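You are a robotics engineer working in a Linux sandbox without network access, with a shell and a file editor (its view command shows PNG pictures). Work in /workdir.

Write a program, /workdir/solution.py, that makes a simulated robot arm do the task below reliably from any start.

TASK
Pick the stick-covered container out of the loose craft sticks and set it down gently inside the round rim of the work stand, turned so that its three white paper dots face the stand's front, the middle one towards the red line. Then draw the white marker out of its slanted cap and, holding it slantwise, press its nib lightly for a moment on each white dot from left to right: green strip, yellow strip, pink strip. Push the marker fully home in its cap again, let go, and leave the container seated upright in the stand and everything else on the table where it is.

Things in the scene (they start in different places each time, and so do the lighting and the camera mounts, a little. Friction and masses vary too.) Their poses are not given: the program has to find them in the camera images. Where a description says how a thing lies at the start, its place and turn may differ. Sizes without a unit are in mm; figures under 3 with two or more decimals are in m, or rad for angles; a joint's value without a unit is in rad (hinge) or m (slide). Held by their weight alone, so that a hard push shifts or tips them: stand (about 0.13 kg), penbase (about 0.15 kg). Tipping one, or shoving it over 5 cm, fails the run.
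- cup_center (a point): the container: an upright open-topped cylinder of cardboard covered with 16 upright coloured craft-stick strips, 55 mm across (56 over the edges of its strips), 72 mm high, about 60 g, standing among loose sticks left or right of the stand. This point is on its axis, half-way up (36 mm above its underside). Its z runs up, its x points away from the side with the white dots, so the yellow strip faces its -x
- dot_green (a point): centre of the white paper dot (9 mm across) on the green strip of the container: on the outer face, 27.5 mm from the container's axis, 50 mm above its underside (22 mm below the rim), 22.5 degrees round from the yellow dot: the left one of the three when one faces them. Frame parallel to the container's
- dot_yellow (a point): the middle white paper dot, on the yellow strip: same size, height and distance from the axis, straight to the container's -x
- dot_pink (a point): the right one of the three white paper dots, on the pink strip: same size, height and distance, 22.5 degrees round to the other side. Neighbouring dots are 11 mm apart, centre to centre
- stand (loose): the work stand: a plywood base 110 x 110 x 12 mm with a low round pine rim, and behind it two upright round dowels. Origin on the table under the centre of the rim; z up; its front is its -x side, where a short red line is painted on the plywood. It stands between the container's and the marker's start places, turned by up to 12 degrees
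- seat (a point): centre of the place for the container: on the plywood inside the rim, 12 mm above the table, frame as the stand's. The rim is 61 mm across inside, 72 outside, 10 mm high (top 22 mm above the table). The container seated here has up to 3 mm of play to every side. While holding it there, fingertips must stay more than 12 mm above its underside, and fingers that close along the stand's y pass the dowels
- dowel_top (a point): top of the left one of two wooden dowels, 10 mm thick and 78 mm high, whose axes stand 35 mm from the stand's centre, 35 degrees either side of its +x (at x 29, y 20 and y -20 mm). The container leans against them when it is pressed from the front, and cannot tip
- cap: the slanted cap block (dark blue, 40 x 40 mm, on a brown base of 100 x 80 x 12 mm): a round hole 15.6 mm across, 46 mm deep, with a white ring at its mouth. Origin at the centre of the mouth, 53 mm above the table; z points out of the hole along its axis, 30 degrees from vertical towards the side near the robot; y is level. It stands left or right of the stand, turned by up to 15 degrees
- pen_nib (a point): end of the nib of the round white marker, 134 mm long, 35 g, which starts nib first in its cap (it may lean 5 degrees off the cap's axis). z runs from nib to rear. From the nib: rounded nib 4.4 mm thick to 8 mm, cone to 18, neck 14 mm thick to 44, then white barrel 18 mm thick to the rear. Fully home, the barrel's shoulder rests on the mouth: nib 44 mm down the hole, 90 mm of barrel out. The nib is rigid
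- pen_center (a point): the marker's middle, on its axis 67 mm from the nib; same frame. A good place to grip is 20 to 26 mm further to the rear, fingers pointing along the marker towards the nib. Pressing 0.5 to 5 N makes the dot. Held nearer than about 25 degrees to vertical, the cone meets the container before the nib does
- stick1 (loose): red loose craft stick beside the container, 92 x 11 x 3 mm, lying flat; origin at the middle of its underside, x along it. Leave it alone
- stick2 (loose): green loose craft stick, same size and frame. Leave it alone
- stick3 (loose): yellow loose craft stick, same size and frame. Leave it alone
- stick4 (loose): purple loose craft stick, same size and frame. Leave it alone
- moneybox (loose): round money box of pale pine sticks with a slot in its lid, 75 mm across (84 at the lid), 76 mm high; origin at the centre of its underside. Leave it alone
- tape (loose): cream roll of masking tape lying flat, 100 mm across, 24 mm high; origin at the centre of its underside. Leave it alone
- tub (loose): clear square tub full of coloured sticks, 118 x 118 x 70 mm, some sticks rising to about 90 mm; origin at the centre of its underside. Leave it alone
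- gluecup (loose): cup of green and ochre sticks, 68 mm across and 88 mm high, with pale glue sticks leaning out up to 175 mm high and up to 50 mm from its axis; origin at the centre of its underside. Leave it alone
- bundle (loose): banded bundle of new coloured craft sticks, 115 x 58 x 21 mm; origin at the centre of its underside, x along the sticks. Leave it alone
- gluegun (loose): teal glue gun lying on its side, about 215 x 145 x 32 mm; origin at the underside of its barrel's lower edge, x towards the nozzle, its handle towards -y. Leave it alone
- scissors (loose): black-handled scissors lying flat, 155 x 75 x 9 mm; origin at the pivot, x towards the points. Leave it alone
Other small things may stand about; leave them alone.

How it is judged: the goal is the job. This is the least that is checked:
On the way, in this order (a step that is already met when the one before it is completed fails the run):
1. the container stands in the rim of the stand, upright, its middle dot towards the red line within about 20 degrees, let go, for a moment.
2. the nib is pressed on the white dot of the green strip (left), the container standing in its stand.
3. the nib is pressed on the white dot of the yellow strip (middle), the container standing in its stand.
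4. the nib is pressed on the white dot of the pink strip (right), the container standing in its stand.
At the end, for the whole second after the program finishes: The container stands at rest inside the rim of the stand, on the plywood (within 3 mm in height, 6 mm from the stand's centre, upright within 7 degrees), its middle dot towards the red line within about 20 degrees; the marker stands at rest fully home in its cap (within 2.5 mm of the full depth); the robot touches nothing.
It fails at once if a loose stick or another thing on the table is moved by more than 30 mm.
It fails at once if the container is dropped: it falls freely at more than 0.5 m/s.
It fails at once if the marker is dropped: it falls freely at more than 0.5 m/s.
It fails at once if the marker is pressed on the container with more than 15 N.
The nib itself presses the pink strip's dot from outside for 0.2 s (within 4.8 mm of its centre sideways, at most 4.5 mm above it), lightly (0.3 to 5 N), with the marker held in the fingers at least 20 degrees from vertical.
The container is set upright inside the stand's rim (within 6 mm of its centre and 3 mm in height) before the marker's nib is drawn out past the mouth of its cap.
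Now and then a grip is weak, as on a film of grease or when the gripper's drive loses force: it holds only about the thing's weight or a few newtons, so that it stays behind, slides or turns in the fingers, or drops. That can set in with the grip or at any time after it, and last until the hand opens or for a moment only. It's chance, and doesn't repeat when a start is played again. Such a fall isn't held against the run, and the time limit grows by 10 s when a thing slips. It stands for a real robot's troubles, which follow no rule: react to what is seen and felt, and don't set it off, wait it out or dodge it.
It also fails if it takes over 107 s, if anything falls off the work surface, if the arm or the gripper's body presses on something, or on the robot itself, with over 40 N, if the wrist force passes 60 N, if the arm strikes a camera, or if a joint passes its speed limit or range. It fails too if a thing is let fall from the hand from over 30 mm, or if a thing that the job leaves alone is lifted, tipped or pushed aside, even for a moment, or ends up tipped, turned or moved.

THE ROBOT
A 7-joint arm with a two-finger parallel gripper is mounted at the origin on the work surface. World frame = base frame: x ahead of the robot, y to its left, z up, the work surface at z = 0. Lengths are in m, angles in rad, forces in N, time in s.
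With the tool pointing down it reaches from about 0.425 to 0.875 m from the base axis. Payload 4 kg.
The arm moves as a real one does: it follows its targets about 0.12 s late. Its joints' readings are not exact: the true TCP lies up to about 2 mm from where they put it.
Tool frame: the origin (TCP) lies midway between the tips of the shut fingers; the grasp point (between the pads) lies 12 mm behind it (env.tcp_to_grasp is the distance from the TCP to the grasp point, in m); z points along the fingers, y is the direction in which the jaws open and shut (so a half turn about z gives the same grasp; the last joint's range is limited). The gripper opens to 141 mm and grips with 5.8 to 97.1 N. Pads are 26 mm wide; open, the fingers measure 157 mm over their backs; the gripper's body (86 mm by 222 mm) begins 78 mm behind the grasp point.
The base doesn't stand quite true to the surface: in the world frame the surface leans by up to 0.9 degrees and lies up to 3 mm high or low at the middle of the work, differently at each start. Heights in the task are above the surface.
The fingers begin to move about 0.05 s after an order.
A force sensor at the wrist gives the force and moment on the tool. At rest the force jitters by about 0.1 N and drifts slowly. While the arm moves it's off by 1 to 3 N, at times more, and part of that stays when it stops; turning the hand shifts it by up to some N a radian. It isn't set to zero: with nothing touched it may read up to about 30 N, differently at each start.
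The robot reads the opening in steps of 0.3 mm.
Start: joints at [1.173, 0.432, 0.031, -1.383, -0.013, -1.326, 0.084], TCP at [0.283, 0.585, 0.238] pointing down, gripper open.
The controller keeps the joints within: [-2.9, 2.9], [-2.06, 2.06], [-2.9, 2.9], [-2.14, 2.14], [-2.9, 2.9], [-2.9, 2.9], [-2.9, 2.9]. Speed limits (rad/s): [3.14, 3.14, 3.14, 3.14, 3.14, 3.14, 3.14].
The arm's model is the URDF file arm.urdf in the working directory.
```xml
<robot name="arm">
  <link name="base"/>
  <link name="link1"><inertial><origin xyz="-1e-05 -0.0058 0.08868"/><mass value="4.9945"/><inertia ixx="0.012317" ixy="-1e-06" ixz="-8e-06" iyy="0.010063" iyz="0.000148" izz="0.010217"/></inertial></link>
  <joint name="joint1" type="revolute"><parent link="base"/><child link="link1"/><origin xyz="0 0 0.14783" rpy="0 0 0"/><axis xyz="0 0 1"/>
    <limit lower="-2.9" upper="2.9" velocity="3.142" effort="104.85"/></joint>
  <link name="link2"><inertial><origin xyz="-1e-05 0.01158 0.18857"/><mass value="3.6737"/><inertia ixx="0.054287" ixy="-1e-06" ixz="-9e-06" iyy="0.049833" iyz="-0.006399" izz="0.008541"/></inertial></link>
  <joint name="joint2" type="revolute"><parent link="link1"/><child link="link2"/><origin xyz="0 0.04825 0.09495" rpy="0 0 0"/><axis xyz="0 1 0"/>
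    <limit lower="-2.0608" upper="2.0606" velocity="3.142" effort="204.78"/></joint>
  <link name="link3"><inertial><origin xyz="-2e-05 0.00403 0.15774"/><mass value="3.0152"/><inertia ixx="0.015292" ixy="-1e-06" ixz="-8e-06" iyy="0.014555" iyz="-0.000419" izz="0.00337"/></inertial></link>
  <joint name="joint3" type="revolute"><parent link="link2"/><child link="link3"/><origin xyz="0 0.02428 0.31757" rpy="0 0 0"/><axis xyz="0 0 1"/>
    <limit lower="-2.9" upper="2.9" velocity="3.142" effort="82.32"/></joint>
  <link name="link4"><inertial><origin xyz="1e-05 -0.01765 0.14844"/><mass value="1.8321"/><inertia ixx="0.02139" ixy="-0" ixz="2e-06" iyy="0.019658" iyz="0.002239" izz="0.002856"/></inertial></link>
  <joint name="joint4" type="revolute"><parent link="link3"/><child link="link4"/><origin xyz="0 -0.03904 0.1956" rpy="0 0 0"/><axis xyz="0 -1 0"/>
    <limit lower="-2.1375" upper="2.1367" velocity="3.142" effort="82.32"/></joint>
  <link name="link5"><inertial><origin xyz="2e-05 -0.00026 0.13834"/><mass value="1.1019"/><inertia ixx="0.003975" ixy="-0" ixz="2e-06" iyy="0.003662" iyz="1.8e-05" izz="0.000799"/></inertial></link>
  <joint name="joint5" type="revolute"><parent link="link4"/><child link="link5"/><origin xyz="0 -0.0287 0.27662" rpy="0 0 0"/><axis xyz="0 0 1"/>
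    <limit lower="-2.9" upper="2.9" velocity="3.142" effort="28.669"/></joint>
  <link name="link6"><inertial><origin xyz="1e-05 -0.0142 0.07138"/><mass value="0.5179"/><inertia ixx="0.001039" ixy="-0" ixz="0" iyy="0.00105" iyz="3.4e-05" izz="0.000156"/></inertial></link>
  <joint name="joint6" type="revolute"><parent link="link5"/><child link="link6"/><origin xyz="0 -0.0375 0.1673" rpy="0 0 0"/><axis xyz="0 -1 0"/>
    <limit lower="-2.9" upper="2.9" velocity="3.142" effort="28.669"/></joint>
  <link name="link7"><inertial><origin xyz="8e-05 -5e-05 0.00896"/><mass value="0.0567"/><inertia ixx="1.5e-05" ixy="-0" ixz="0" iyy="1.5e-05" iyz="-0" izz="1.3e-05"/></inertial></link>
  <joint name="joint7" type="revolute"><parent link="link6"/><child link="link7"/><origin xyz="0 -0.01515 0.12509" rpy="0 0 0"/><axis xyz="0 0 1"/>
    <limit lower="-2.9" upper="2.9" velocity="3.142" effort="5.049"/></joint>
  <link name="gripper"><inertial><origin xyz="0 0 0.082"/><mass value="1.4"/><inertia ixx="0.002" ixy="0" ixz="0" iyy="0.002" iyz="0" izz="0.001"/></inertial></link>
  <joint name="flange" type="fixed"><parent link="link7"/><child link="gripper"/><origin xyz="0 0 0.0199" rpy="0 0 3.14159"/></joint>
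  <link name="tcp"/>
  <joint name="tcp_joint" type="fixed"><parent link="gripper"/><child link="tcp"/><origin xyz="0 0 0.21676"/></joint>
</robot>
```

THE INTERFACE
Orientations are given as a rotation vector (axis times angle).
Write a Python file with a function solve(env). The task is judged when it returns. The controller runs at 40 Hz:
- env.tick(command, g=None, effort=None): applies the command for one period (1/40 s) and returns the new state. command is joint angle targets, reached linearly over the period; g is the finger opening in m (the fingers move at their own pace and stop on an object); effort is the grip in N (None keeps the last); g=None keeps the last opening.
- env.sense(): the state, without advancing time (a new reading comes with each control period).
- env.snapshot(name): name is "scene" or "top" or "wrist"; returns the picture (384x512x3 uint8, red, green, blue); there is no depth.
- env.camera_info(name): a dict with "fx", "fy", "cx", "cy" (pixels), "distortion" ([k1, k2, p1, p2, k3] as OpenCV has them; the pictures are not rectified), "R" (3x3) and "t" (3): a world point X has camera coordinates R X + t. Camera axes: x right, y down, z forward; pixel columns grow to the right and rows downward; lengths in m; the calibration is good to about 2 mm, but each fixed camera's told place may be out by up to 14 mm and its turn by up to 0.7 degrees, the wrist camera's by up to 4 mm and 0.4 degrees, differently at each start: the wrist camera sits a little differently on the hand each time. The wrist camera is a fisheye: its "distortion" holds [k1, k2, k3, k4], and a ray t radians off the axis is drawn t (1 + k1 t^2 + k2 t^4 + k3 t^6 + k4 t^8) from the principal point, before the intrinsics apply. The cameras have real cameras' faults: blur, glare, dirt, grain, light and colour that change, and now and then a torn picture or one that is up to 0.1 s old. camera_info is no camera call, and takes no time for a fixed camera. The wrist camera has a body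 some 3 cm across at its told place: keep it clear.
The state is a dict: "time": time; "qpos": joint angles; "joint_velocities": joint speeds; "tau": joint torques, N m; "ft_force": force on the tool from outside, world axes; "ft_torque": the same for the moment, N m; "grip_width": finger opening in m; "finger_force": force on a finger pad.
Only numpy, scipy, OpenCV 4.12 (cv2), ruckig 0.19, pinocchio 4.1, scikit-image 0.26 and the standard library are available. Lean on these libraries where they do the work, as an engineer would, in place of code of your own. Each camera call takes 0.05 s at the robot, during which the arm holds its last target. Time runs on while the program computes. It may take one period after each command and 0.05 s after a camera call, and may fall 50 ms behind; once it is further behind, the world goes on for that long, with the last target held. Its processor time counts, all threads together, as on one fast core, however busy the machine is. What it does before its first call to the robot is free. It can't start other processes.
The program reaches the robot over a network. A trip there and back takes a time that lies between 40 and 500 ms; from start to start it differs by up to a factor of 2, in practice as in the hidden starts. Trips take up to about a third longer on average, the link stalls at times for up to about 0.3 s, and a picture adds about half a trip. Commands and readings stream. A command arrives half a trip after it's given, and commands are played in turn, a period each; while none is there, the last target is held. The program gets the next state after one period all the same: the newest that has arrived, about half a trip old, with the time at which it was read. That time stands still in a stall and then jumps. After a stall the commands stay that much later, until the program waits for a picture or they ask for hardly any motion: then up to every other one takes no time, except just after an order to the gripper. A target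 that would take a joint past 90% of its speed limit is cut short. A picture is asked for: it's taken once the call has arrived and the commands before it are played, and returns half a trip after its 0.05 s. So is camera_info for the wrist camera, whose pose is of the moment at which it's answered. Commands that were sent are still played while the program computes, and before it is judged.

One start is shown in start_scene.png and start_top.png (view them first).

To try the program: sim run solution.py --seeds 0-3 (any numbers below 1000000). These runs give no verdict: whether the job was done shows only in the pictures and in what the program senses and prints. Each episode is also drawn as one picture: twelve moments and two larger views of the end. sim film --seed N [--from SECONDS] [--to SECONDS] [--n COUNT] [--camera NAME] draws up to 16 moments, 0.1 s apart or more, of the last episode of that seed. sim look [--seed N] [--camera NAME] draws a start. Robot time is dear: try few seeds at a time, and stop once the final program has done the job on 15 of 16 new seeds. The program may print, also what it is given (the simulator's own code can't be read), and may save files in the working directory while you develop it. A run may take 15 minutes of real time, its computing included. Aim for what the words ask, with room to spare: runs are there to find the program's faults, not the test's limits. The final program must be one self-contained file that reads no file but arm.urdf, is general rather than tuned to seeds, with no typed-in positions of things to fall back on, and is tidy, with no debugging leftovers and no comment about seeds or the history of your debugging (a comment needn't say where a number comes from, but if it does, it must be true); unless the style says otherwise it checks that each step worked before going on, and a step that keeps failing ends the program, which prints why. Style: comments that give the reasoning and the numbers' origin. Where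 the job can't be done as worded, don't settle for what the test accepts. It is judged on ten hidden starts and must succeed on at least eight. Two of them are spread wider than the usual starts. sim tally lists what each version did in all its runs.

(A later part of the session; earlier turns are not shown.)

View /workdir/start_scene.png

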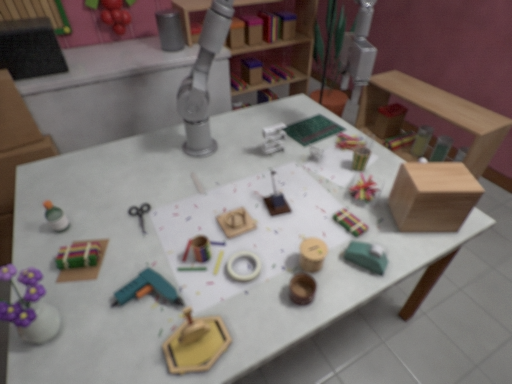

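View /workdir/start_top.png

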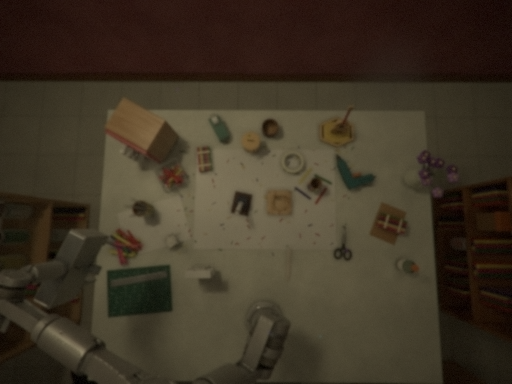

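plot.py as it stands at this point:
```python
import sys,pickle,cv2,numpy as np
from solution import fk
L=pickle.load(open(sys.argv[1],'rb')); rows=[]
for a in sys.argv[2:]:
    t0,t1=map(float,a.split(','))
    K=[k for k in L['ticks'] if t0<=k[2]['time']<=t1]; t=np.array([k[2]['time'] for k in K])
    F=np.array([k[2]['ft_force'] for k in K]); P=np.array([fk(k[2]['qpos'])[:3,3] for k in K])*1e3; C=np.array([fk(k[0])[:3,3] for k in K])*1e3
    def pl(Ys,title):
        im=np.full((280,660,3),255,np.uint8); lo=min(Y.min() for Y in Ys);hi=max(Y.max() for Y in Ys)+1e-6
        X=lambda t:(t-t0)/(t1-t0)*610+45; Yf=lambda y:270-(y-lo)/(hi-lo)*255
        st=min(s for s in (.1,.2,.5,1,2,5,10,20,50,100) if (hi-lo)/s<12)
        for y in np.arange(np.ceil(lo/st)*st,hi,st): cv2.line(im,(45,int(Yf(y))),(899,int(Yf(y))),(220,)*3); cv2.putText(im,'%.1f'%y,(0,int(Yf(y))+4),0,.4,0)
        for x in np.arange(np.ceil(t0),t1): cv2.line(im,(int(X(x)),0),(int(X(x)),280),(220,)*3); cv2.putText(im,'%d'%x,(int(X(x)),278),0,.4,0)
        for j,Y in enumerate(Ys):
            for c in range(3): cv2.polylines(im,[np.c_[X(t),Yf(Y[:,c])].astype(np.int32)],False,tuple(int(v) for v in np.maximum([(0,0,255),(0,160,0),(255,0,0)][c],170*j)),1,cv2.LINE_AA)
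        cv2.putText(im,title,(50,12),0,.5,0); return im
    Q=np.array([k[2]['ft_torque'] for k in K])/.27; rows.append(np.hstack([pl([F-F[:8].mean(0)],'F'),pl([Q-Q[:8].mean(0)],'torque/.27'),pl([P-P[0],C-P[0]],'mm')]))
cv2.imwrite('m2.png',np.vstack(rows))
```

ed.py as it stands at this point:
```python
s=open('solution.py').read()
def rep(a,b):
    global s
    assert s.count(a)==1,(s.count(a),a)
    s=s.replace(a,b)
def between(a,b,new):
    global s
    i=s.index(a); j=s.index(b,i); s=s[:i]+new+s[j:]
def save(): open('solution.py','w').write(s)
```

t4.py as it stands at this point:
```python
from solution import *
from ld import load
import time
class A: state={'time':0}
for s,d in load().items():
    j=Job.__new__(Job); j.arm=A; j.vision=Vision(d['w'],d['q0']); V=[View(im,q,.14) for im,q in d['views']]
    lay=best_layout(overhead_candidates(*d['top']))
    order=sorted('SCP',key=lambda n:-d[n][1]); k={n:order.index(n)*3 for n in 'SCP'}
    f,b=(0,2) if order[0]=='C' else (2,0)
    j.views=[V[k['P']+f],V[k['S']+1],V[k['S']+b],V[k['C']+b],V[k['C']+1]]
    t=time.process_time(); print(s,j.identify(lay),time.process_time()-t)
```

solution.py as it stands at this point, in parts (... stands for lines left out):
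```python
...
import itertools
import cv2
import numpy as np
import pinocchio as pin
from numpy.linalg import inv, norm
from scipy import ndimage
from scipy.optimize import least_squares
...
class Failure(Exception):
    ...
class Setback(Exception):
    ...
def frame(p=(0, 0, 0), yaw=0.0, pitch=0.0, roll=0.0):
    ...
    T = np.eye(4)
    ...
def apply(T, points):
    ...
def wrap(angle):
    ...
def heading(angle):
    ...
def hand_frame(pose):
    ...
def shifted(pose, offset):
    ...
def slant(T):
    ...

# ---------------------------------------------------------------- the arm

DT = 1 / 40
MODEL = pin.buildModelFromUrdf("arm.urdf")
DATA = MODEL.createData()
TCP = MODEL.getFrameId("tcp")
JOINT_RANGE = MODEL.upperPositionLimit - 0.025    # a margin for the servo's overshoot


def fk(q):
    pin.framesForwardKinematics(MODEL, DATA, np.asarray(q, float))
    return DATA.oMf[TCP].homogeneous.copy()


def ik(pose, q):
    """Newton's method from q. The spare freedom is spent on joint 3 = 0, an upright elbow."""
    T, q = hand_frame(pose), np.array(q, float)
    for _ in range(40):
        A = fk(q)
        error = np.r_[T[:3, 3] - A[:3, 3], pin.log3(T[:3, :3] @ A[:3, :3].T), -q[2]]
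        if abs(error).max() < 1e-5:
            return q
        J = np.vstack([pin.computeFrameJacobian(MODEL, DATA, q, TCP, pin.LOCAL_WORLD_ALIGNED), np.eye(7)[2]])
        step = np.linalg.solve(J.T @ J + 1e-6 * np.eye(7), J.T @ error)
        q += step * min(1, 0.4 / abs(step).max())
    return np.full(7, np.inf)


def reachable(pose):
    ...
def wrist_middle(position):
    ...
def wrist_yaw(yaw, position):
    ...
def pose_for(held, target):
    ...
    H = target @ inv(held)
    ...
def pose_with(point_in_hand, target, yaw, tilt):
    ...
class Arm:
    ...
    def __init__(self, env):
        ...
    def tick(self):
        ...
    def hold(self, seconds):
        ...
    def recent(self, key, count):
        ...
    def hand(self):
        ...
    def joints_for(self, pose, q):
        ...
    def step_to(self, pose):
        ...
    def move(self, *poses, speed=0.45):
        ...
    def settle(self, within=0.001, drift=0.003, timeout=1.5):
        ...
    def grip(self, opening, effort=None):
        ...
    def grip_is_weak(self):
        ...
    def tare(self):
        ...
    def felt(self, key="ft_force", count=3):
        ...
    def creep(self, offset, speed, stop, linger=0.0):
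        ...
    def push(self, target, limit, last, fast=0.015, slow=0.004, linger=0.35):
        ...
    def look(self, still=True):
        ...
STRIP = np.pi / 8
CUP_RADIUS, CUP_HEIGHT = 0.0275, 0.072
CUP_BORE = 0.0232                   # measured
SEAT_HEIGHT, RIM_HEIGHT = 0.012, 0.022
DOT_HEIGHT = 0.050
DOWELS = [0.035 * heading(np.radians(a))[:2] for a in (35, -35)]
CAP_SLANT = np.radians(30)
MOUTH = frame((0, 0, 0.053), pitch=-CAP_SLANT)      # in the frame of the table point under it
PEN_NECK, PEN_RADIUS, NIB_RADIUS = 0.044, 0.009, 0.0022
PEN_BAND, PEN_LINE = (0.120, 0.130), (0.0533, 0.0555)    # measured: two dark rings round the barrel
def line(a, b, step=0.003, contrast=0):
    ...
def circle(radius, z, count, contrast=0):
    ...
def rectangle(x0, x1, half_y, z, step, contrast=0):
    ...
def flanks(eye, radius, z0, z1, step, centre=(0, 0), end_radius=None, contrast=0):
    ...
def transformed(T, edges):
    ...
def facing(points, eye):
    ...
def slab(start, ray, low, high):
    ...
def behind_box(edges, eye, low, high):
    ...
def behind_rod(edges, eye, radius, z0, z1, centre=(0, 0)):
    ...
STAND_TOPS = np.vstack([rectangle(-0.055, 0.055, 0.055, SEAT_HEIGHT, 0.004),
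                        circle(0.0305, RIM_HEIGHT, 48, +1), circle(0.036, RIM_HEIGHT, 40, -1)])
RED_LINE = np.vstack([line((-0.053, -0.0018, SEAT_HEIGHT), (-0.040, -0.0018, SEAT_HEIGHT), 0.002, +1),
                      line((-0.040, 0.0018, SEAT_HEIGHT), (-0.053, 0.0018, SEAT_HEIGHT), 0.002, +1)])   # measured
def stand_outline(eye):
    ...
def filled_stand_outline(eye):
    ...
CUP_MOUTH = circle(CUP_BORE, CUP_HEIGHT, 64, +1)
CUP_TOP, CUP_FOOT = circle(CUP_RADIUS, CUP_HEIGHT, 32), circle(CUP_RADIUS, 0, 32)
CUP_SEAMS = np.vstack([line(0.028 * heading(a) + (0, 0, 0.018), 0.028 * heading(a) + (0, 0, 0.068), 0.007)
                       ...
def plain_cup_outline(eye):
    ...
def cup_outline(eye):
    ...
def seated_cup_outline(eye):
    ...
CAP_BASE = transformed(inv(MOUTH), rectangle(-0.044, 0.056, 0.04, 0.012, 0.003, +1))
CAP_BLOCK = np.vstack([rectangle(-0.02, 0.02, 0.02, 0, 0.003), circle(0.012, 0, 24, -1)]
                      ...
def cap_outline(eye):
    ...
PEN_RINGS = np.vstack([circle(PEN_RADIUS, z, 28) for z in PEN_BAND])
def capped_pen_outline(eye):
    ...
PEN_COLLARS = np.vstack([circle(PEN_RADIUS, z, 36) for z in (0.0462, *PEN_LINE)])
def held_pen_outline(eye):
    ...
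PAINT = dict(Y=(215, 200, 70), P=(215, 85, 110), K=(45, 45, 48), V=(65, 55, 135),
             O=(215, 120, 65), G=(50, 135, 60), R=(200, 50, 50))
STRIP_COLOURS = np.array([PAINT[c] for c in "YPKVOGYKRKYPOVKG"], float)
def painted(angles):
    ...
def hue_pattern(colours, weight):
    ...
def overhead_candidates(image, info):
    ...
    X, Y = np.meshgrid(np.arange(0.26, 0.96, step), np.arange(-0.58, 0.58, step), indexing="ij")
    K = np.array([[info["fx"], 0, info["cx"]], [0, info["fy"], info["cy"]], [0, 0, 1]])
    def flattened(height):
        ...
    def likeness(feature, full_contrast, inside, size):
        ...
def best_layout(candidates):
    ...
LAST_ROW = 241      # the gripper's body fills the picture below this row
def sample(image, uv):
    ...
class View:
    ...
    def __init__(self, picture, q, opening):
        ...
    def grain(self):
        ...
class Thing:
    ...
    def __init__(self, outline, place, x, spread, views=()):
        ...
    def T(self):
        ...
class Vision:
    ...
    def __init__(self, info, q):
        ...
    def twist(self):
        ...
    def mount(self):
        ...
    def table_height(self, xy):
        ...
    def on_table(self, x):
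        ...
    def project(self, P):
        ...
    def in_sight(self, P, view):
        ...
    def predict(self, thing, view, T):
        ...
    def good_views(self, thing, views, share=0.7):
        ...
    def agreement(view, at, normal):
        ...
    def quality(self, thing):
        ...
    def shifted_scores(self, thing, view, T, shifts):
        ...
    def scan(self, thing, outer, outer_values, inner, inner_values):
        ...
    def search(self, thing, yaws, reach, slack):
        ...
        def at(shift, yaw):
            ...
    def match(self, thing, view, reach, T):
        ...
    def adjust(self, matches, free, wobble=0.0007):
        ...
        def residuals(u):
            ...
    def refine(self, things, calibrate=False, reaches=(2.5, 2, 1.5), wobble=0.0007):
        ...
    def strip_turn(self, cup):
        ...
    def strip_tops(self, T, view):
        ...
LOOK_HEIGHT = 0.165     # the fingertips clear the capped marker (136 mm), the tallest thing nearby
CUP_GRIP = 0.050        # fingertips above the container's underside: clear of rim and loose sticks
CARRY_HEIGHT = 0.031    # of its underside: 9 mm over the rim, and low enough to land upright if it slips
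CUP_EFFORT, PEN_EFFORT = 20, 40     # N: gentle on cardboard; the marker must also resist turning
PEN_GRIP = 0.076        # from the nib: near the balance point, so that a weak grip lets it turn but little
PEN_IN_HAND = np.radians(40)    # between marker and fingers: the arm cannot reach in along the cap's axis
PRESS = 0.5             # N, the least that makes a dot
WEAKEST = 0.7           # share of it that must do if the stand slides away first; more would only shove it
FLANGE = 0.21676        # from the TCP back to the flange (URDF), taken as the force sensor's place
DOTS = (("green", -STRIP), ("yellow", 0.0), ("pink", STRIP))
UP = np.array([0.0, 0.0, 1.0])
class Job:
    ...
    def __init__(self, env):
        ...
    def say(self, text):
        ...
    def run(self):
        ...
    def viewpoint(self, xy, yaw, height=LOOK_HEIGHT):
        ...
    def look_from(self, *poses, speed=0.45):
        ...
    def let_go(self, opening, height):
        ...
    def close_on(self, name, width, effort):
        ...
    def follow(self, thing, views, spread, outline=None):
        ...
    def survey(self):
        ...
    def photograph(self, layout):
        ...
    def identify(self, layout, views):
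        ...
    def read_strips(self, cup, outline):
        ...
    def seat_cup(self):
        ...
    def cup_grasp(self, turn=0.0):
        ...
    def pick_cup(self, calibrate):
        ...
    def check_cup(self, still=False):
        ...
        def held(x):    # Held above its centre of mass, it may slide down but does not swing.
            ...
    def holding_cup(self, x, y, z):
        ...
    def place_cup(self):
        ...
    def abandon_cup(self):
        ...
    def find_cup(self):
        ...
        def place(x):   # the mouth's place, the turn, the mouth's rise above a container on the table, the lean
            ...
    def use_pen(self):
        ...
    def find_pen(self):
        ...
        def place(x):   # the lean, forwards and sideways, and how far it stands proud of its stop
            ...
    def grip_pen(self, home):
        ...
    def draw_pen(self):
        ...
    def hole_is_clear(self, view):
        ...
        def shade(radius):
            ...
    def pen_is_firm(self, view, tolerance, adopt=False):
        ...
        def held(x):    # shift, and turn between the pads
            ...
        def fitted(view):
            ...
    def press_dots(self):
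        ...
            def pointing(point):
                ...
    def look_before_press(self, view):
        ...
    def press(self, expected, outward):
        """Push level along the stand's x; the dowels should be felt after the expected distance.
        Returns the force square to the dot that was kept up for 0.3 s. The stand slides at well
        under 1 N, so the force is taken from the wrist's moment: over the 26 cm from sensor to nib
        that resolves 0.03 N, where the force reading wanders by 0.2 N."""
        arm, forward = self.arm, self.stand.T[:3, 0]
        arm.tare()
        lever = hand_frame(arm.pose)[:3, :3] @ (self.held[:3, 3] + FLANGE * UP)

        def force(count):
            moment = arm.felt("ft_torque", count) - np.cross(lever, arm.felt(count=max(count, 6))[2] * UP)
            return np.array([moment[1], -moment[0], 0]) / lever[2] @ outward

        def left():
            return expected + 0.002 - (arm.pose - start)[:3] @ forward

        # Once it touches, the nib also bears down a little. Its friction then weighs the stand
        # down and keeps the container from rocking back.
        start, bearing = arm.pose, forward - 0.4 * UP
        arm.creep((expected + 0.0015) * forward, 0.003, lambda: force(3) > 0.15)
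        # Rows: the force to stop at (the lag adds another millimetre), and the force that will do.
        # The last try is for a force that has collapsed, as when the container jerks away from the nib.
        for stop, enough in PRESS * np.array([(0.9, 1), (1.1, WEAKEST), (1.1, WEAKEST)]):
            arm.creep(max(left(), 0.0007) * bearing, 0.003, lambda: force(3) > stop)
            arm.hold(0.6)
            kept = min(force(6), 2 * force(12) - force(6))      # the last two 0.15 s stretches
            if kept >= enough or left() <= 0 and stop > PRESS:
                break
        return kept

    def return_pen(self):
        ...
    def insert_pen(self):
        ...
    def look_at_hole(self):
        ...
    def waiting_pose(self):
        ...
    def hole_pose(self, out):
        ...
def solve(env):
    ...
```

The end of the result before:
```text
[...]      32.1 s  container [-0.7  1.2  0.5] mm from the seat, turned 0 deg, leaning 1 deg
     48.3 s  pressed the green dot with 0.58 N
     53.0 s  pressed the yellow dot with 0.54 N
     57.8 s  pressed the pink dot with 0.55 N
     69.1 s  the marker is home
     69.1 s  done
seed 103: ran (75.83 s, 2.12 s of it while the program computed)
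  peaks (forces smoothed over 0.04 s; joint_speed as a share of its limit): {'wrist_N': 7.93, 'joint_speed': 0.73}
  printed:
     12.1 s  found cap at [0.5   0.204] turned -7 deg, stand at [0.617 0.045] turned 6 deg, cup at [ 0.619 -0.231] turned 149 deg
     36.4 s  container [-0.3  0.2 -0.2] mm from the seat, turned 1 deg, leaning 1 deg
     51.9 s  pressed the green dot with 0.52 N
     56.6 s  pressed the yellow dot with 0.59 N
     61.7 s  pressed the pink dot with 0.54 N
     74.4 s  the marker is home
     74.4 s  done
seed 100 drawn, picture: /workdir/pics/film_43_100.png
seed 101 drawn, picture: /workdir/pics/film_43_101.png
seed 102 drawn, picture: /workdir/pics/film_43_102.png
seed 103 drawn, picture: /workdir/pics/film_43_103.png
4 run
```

```bash
cd /workdir && cat master.py wrap.py > dev.py; sim run dev.py --seeds 100,101 2>&1 | tee -a runs.log | grep -E "seed|press|stand \[|data"
```

```text
seed 100: ran (79.17 s, 1.97 s of it while the program computed)
     46.6 s  stand [ 0.2  0.1  4.6 -0.1] q 0.58 tops [-0.2  1.7] -0.3 fit 0.80
     50.8 s  press 0.50 at [ 5.5 -0.  -1. ] of 5.2
     52.0 s  press 0.43 at [ 7.2 -0.  -1.7] of 5.2
     53.4 s  pressed the green dot with 0.43 N
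     53.4 s  stand [ 1.6 -0.8 -5.9 -0.1] q 0.53 tops [2.3 0.9] -0.3 fit 0.80
     57.4 s  press 0.49 at [ 3.9 -0.1 -0.1] of 3.0
     58.2 s  press 0.39 at [ 4.5 -0.1 -0.4] of 3.0
     59.5 s  pressed the yellow dot with 0.39 N
     59.5 s  stand [ 1.8 -0.9 -3.3 -0.1] q 0.54 tops [2.5 0.8] -0.1 fit 0.77
     63.5 s  press 0.46 at [ 3.7 -0.1 -0.1] of 3.0
     64.4 s  press 0.36 at [ 4.7 -0.1 -0.5] of 3.0
     65.7 s  pressed the pink dot with 0.36 N
    data/r22265447.pk
seed 101: ran (72.54 s, 1.89 s of it while the program computed)
     41.9 s  stand [ 0.9 -0.5  0.5 -0.3] q 0.57 tops [-0.3  2.3] 0.3 fit 0.81
     45.8 s  press 0.48 at [ 5.2  0.1 -0.7] of 5.3
     47.1 s  press 0.45 at [ 7.2 -0.  -1.5] of 5.3
     48.3 s  pressed the green dot with 0.45 N
     48.3 s  stand [ 1.3 -0.3 -8.3 -0.2] q 0.51 tops [1.6 1.4] 1.1 fit 0.77
     51.8 s  press 0.50 at [ 4.5  0.  -0.3] of 3.0
     52.7 s  press 0.48 at [ 5.2 -0.1 -0.6] of 3.0
     54.0 s  pressed the yellow dot with 0.48 N
     54.0 s  stand [ 1.7  0.2 -0.4 -0.2] q 0.54 tops [1.2 1.3] 1.7 fit 0.84
     57.6 s  press 0.46 at [ 4.5 -0.1 -0.3] of 3.0
     58.5 s  press 0.45 at [ 5.2 -0.1 -0.6] of 3.0
     59.6 s  pressed the pink dot with 0.45 N
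    data/r22243202.pk
seed 100 drawn, picture: /workdir/pics/film_45_100.png
seed 101 drawn, picture: /workdir/pics/film_45_101.png
```

```bash
cd /workdir && python3 plot.py data/r22265447.pk 47.5,53 54.5,59 60.5,65 && cp m2.png m3.png && python3 plot.py data/r22243202.pk 42.5,48 49,53.5 55,59 && python3 -c "
import cv2,numpy as np
cv2.imwrite('m2.png',np.vstack([cv2.imread('m3.png'),cv2.imread('m2.png')]))"
```

View /workdir/m2.png

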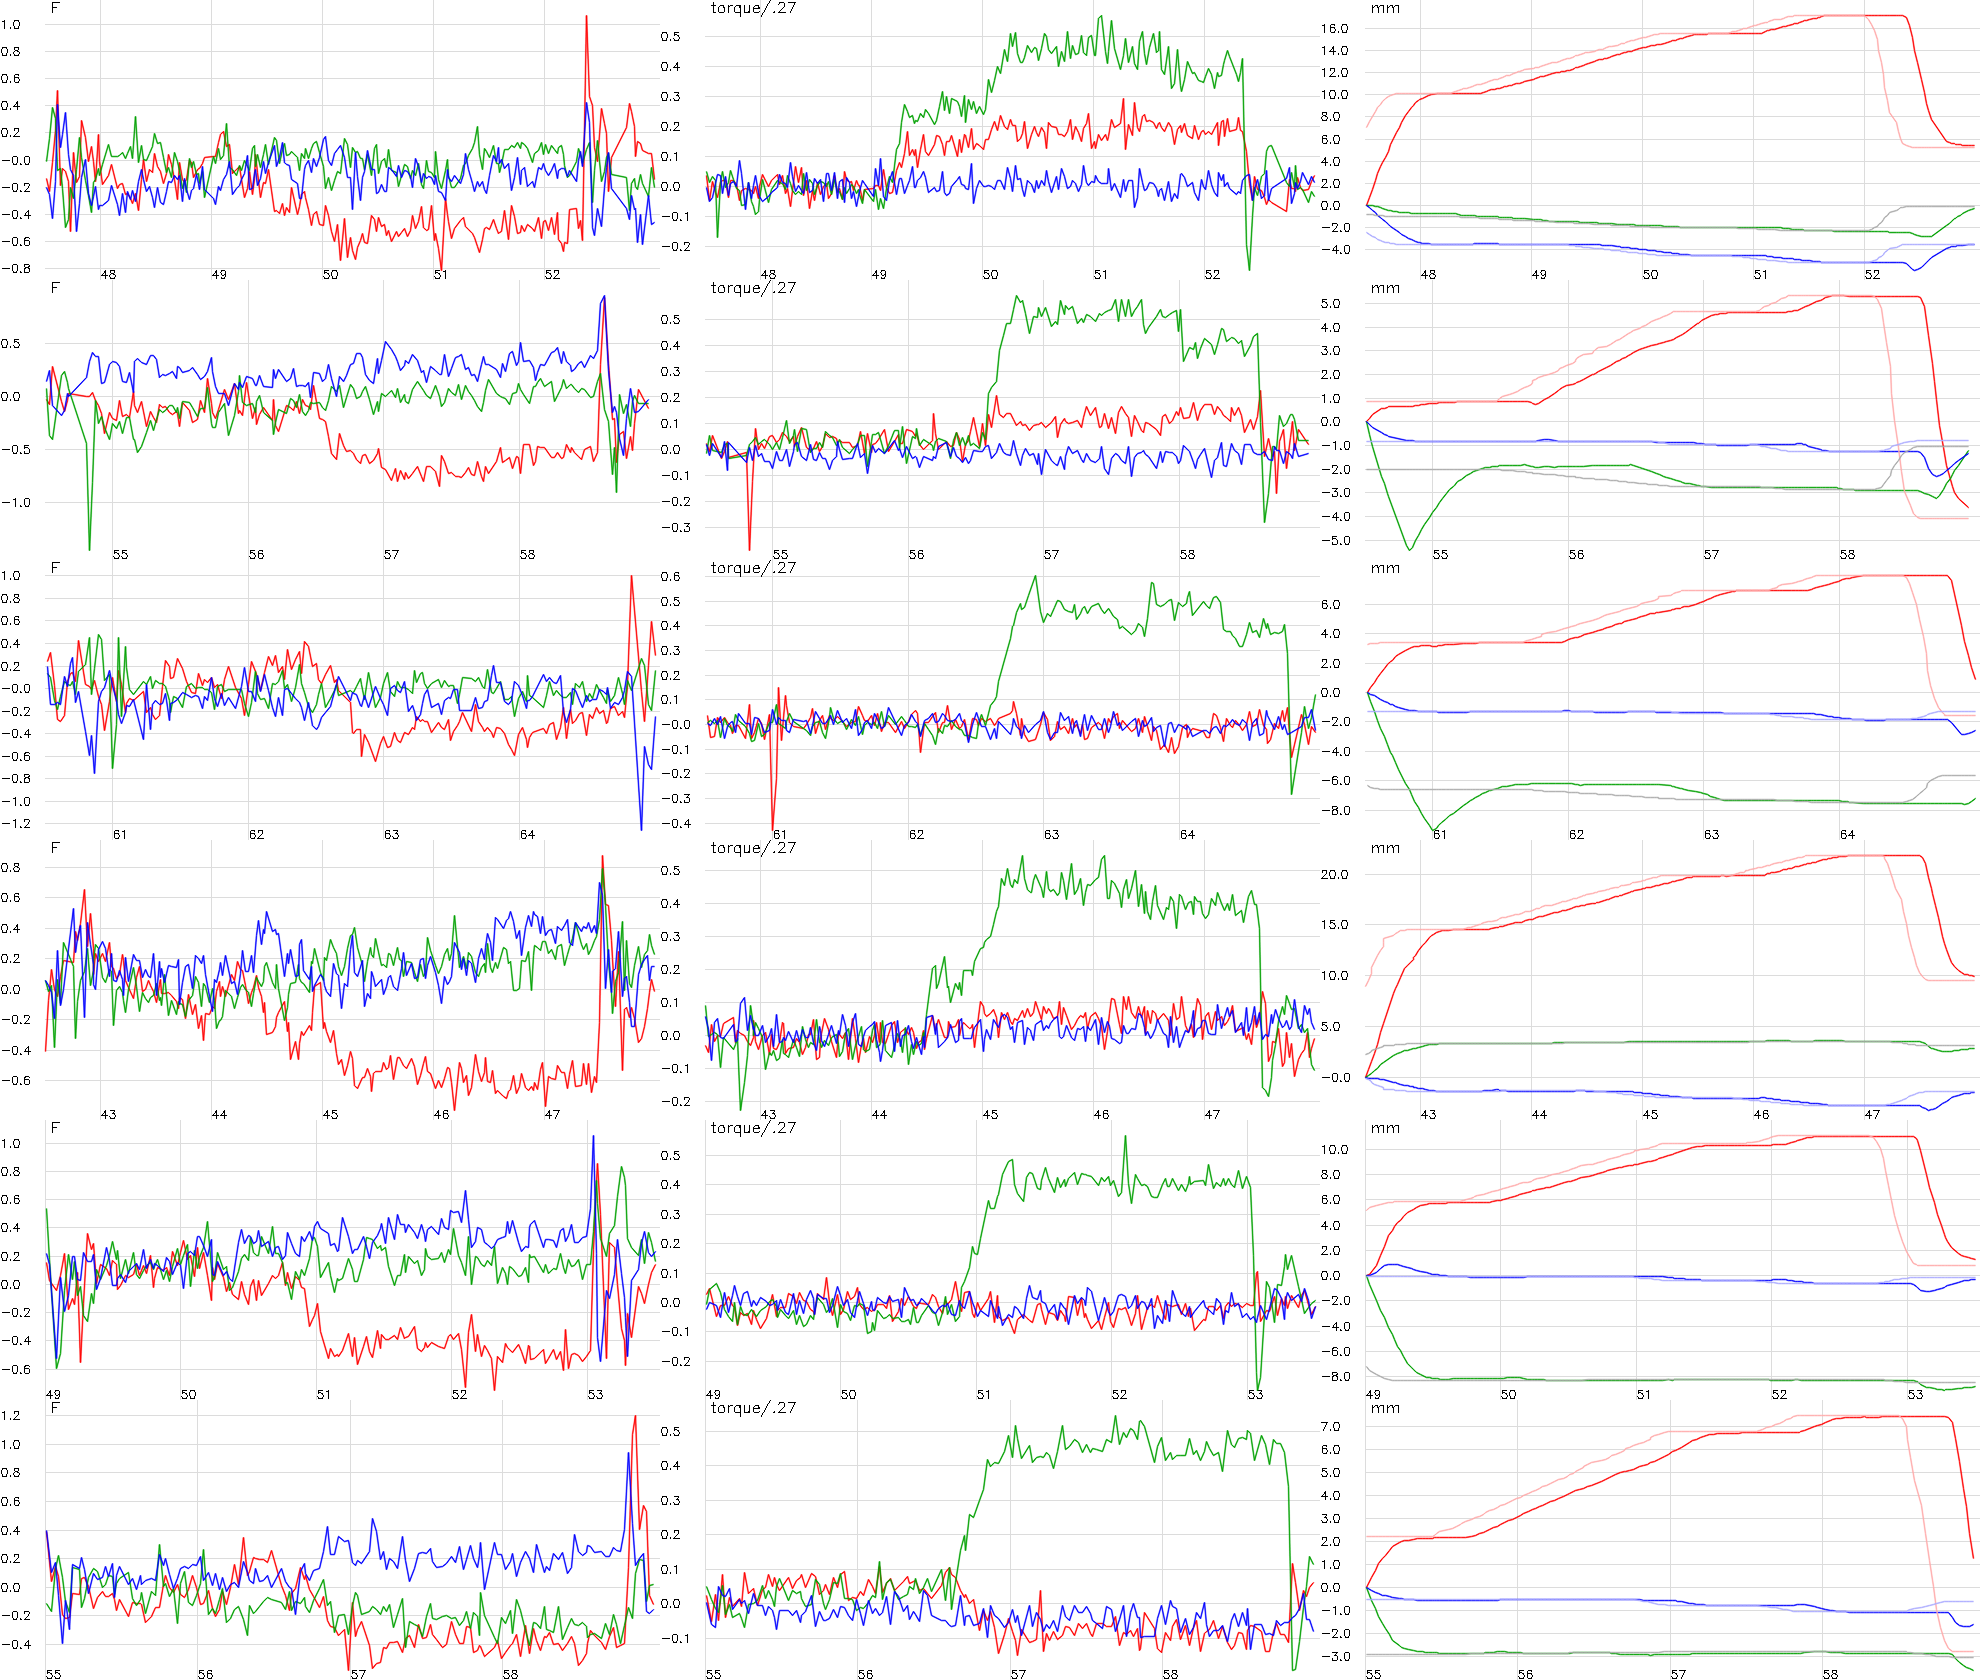

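```bash
cd /workdir && cp master.py solution.py && cat > e5.py <<'E'
from ed import *
rep("            kept = min(force(6), 2 * force(12) - force(6))      # the last two 0.15 s stretches\n",
    "            kept = max(kept, min(force(6), 2 * force(12) - force(6)))       # the last two 0.15 s stretches\n")
rep("start, bearing = arm.pose, forward - 0.4 * UP","start, bearing, kept = arm.pose, forward - 0.4 * UP, 0.0")
rep("Returns the force square to the dot that was kept up for 0.3 s. The stand slides at well\n        under 1 N,","Returns the most force square to the dot that was kept up for 0.3 s. The stand slides at well\n        under 1 N,")
save()
E
python3 e5.py; cp solution.py master.py; grep -v '#DBG' master.py > solution.py
cat > t4.py <<'E'
from solution import *
import re
held=inv(hand_frame(pose_with(-0.012*UP,apply(MOUTH,(PEN_GRIP-PEN_NECK)*UP),0,CAP_SLANT+.025-PEN_IN_HAND)))@MOUTH@frame(pitch=-.025)@frame(-PEN_NECK*UP)
def rng(ok):
    r=[x for x in np.arange(.3,.95,.005) if ok(x)]; return (round(min(r),3),round(max(r),3)) if r else None
for yaw in np.radians([-18,0,18]):
  for y in (0,0.15,0.3):
    S=lambda x:frame((x,y,0),yaw)
    print(round(np.degrees(yaw)),y,'press28',rng(lambda x:reachable(pose_for(held,S(x)@frame((-0.05,0,0.06),0,-np.radians(28))@frame(-NIB_RADIUS*UP))) and reachable(pose_for(held,S(x)@frame((-0.05,-.07,0.085),0,-np.radians(28))@frame(-NIB_RADIUS*UP)))),
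     'cap',rng(lambda x:all(reachable(p) for p in (pose_for(held,S(x)@MOUTH@frame(-PEN_NECK*UP)),pose_for(held,S(x)@MOUTH@frame(0.024*UP)),shifted(pose_for(held,S(x)@MOUTH),0.032*UP-0.045*heading(yaw))))),
     'cup',rng(lambda x:reachable(np.r_[x,y,.05,0,0]) and reachable(np.r_[x,y,.13,0,0])))
E
python3 t4.py; grep -ho "found cap.*" runs.log final.log | sort -u | sed 's/[][]/ /g' | awk '{print $4,$5,$11,$12,$18,$19}' | python3 -c "
import sys,numpy as np
A=np.array([l.split() for l in sys.stdin if len(l.split())==6],float);print(A.min(0),A.max(0),[np.hypot(A[:,k],A[:,k+1]).min() for k in (0,2,4)])"
```

```text
-18 0 press28 (np.float64(0.445), np.float64(0.94)) cap (np.float64(0.435), np.float64(0.895)) cup (np.float64(0.46), np.float64(0.925))
-18 0.15 press28 (np.float64(0.435), np.float64(0.925)) cap (np.float64(0.4), np.float64(0.885)) cup (np.float64(0.435), np.float64(0.91))
-18 0.3 press28 (np.float64(0.365), np.float64(0.89)) cap (np.float64(0.3), np.float64(0.85)) cup (np.float64(0.345), np.float64(0.875))
0 0 press28 (np.float64(0.445), np.float64(0.93)) cap (np.float64(0.44), np.float64(0.895)) cup (np.float64(0.46), np.float64(0.925))
0 0.15 press28 (np.float64(0.42), np.float64(0.93)) cap (np.float64(0.405), np.float64(0.88)) cup (np.float64(0.435), np.float64(0.91))
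0 0.3 press28 (np.float64(0.35), np.float64(0.89)) cap (np.float64(0.3), np.float64(0.845)) cup (np.float64(0.345), np.float64(0.875))
18 0 press28 (np.float64(0.445), np.float64(0.91)) cap (np.float64(0.44), np.float64(0.895)) cup (np.float64(0.46), np.float64(0.925))
18 0.15 press28 (np.float64(0.415), np.float64(0.91)) cap (np.float64(0.41), np.float64(0.88)) cup (np.float64(0.435), np.float64(0.91))
18 0.3 press28 (np.float64(0.335), np.float64(0.885)) cap (np.float64(0.305), np.float64(0.84)) cup (np.float64(0.345), np.float64(0.875))
[ 0.416 -0.302  0.47  -0.087  0.466 -0.304] [0.647 0.256 0.683 0.093 0.663 0.327] [np.float64(0.45986084851833164), np.float64(0.47115708633108766), np.float64(0.4907871228954566)]
```

```bash
cd /workdir && cat > t4.py <<'E'
from solution import *
def ik3(pose,q,q3):
    T, q = hand_frame(pose), np.array(q, float)
    for _ in range(60):
        A = fk(q)
        error = np.r_[T[:3, 3] - A[:3, 3], pin.log3(T[:3, :3] @ A[:3, :3].T), q3-q[2]]
        if abs(error).max() < 1e-5: return q
        J = np.vstack([pin.computeFrameJacobian(MODEL, DATA, q, TCP, pin.LOCAL_WORLD_ALIGNED), np.eye(7)[2]])
        step = np.linalg.solve(J.T @ J + 1e-6 * np.eye(7), J.T @ error)
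        q += step * min(1, 0.4 / abs(step).max())
    return np.full(7, np.inf)
for z in (0.05,0.062,0.081,0.13,.165):
  print(z,[(q3,round(float(min(x for x in np.arange(.35,.6,.002) if (abs(ik3((x,0,z,0,0),[0,.4,0,-1.7,0,-1,0],q3))<JOINT_RANGE).all())),3)) for q3 in (-1,-.6,-.3,0,.3,.6,1)])
for q3 in (-.6,-.3,0,.3,.6): print(q3,ik3((.45,0,.07,0,0),[0,.4,0,-1.7,0,-1,0],q3).round(2))
E
python3 t4.py; grep -ho "found cap.*" runs.log final.log | sed 's/[][]/ /g' | awk '{printf "%.2f\n", $11}' | sort | uniq | tr '\n' ' '
```

```text
0.05 [(-1, 0.368), (-0.6, 0.4), (-0.3, 0.424), (0, 0.448), (0.3, 0.472), (0.6, 0.496), (1, 0.524)]
0.062 [(-1, 0.366), (-0.6, 0.396), (-0.3, 0.418), (0, 0.442), (0.3, 0.468), (0.6, 0.49), (1, 0.518)]
0.081 [(-1, 0.362), (-0.6, 0.39), (-0.3, 0.412), (0, 0.434), (0.3, 0.458), (0.6, 0.48), (1, 0.508)]
0.13 [(-1, 0.35), (-0.6, 0.368), (-0.3, 0.386), (0, 0.408), (0.3, 0.43), (0.6, 0.452), (1, 0.478)]
0.165 [(-1, 0.35), (-0.6, 0.35), (-0.3, 0.364), (0, 0.386), (0.3, 0.406), (0.6, 0.428), (1, 0.45)]
-0.6 [ 0.59  0.42 -0.6  -1.98  0.31 -0.84 -0.18]
-0.3 [ 0.36  0.32 -0.3  -2.03  0.13 -0.81 -0.01]
0 [ 0.11  0.25 -0.   -2.09 -0.   -0.8   0.11]
0.3 [-0.15  0.21  0.3  -2.14 -0.09 -0.8   0.2 ]
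0.6 [-0.41  0.19  0.6  -2.19 -0.15 -0.8   0.28]
0.47 0.49 0.50 0.51 0.52 0.53 0.57 0.58 0.59 0.62 0.63 0.65 0.68
```

```bash
cd /workdir && cp master.py solution.py && cat > e6.py <<'E'
from ed import *
between("def ik(pose, q):","    for _ in range(40):",'''def elbow_swing(T):
    """Joint 3 for a hand frame: zero, an upright elbow, unless the wrist comes within 0.49 m of the
    shoulder, where joint 4 can hardly fold further. Each 0.1 rad of swing then gains 7.5 mm (URDF)."""
    span = norm(T[:3, 3] - WRIST * T[:3, 2] - (0, 0, SHOULDER))
    return -min(0.9, 0.1 * np.logaddexp(0, (0.49 - span) / 0.0075))


def ik(pose, q):
    """Newton's method from q. The spare freedom is spent on joint 3."""
    T, q = hand_frame(pose), np.array(q, float)
    swing = elbow_swing(T)
''')
rep("-q[2]]","swing - q[2]]")
rep("JOINT_RANGE = MODEL","SHOULDER, WRIST = 0.243, 0.362      # joint 2 above the base, and joint 6 behind the TCP (URDF)\nJOINT_RANGE = MODEL")
save()
E
python3 e6.py; cp solution.py master.py; grep -v '#DBG' master.py > solution.py; python3 - <<'E'
from solution import *
for r in (.39,.40,.42,.44,.46,.48,.5,.55): print(r,ik(np.r_[r,0,.05,0,0],[0,.4,0,-1.7,0,-1,0]).round(2),reachable(np.r_[r,0,.05,0,0]))
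E
sed 's/(0.49 - span)/(0.53 - span)/' master.py | cat - wrap.py > dev.py; sim run dev.py --seeds 19 2>&1 | tee -a runs.log
```

```text
0.39 [ 0.82  0.48 -0.87 -2.08  0.52 -0.8  -0.36] True
0.4 [ 0.73  0.43 -0.74 -2.08  0.42 -0.78 -0.27] True
0.42 [ 0.53  0.36 -0.5  -2.08  0.25 -0.76 -0.12] True
0.44 [ 0.33  0.32 -0.26 -2.08  0.12 -0.75 -0.  ] True
0.46 [ 0.16  0.31 -0.07 -2.07  0.03 -0.76  0.07] True
0.48 [ 0.11  0.33 -0.01 -2.03  0.   -0.78  0.1 ] True
0.5 [ 0.1   0.36 -0.   -1.99  0.   -0.79  0.1 ] True
0.55 [ 0.09  0.44 -0.   -1.86  0.   -0.84  0.09] True
seed 19: ran (77.38 s, 4.03 s of it while the program computed)
  peaks (forces smoothed over 0.04 s; joint_speed as a share of its limit): {'wrist_N': 7.72, 'joint_speed': 0.72}
  printed:
     13.6 s  cap 0.62 views 3
     13.6 s  stand 0.52 views 4
     13.6 s  cup 0.70 views 3
     13.6 s  strips 20.2 0.92 0.29
     13.6 s  found cap at [0.513 0.134] turned -8 deg, stand at [ 0.47  -0.033] turned 4 deg, cup at [ 0.58  -0.303] turned 20 deg
     13.6 s  cal [  0.5  -0.8  -0.7  -2.3   3.4   0.2  -0.5  10.6   8.1 -49.7 -23.4] q [0.65, 0.55, 0.73]
     21.3 s  held [-0.6  0.6  1.  20.8] q 0.46 0.39
     22.2 s  held [-0.2 -0.1 -0.1  6.1] q 0.49 0.49
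     24.8 s  held [ 0.2  0.1 -0.  -2.8] q 0.52 0.52
     26.8 s  held [-0.   0.1  0.2 -2.8] q 0.52 0.52
     26.8 s  stand moved [ 1.  -0.4  1.2 -0.2] q 0.62
     30.2 s  gap 0.6
     35.2 s  seated q 0.64
     35.2 s  strips 3.1 0.93 0.52
     35.2 s  container [0.8 0.6 0.6] mm from the seat, turned -1 deg, leaning 0 deg
     38.7 s  cap [ 0.5129  0.1344 -0.1457 -0.    ] q 0.64 pen [-19.8   7.7  -0. ] q 0.63 [-61.2  -1.   -4.5] q 0.61
     44.2 s  hole 10 ring 181 214
     47.2 s  pen held [ 0.1  0.  -1.  -0.6] [-0.   0.1 -1.  -6.7] q [0.64 0.65] moves [0.9 1.1]
     47.2 s  stand [ 1.6  0.4 -0.7 -0.2] q 0.56 tops [0.7 0.7] -1.2 fit 0.90
     50.9 s  press 0.55 at [ 4.1 -0.  -0.4] of 4.3
     52.5 s  pen held [-0.  -0.  -0.  -0.2] [-0.   0.   0.  -1.8] q [0.61 0.61] moves [0.  0.1]
     52.5 s  pressed the green dot with 0.55 N
     52.5 s  stand [ 0.8 -0.3  1.1 -0.2] q 0.52 tops [1.4 0.4] -1.6 fit 0.89
     56.4 s  press 0.56 at [ 4.  -0.  -0.1] of 3.0
     58.0 s  pen held [ 0.   0.1  0.  -0.4] [-0.   0.1  0.  -3.5] q [0.58 0.58] moves [0.1 0.2]
     58.0 s  pressed the yellow dot with 0.56 N
     58.0 s  stand [ 1.3  0.1  0.5 -0.2] q 0.55 tops [1.  0.6] -1.4 fit 0.88
     61.9 s  press 0.57 at [ 4.1 -0.  -0.2] of 3.0
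     63.4 s  pen held [ 0.   0.   0.  -0.4] [-0.   0.   0.  -4.2] q [0.61 0.61] moves [0.  0.2]
     63.4 s  pressed the pink dot with 0.57 N
     66.2 s  pen held [-0.1 -0.1 -0.   0.3] [-0.  -0.1 -0.   3.4] q [0.67 0.67] moves [0.1 0.2]
     72.4 s  home False short -0.4 [-1.  -0.1  2.8] -0.04
     75.8 s  cap [ 5.127e-01  1.347e-01 -1.468e-01 -3.000e-04] q 0.66 pen [-18.  -12.1  -0. ] q 0.64 [-61.5  -9.3  -4.4] q 0.64
     75.8 s  the marker is home
     75.8 s  done
    data/r22522945.pk
seed 19 drawn, picture: /workdir/pics/film_46_19.png
1 run
```

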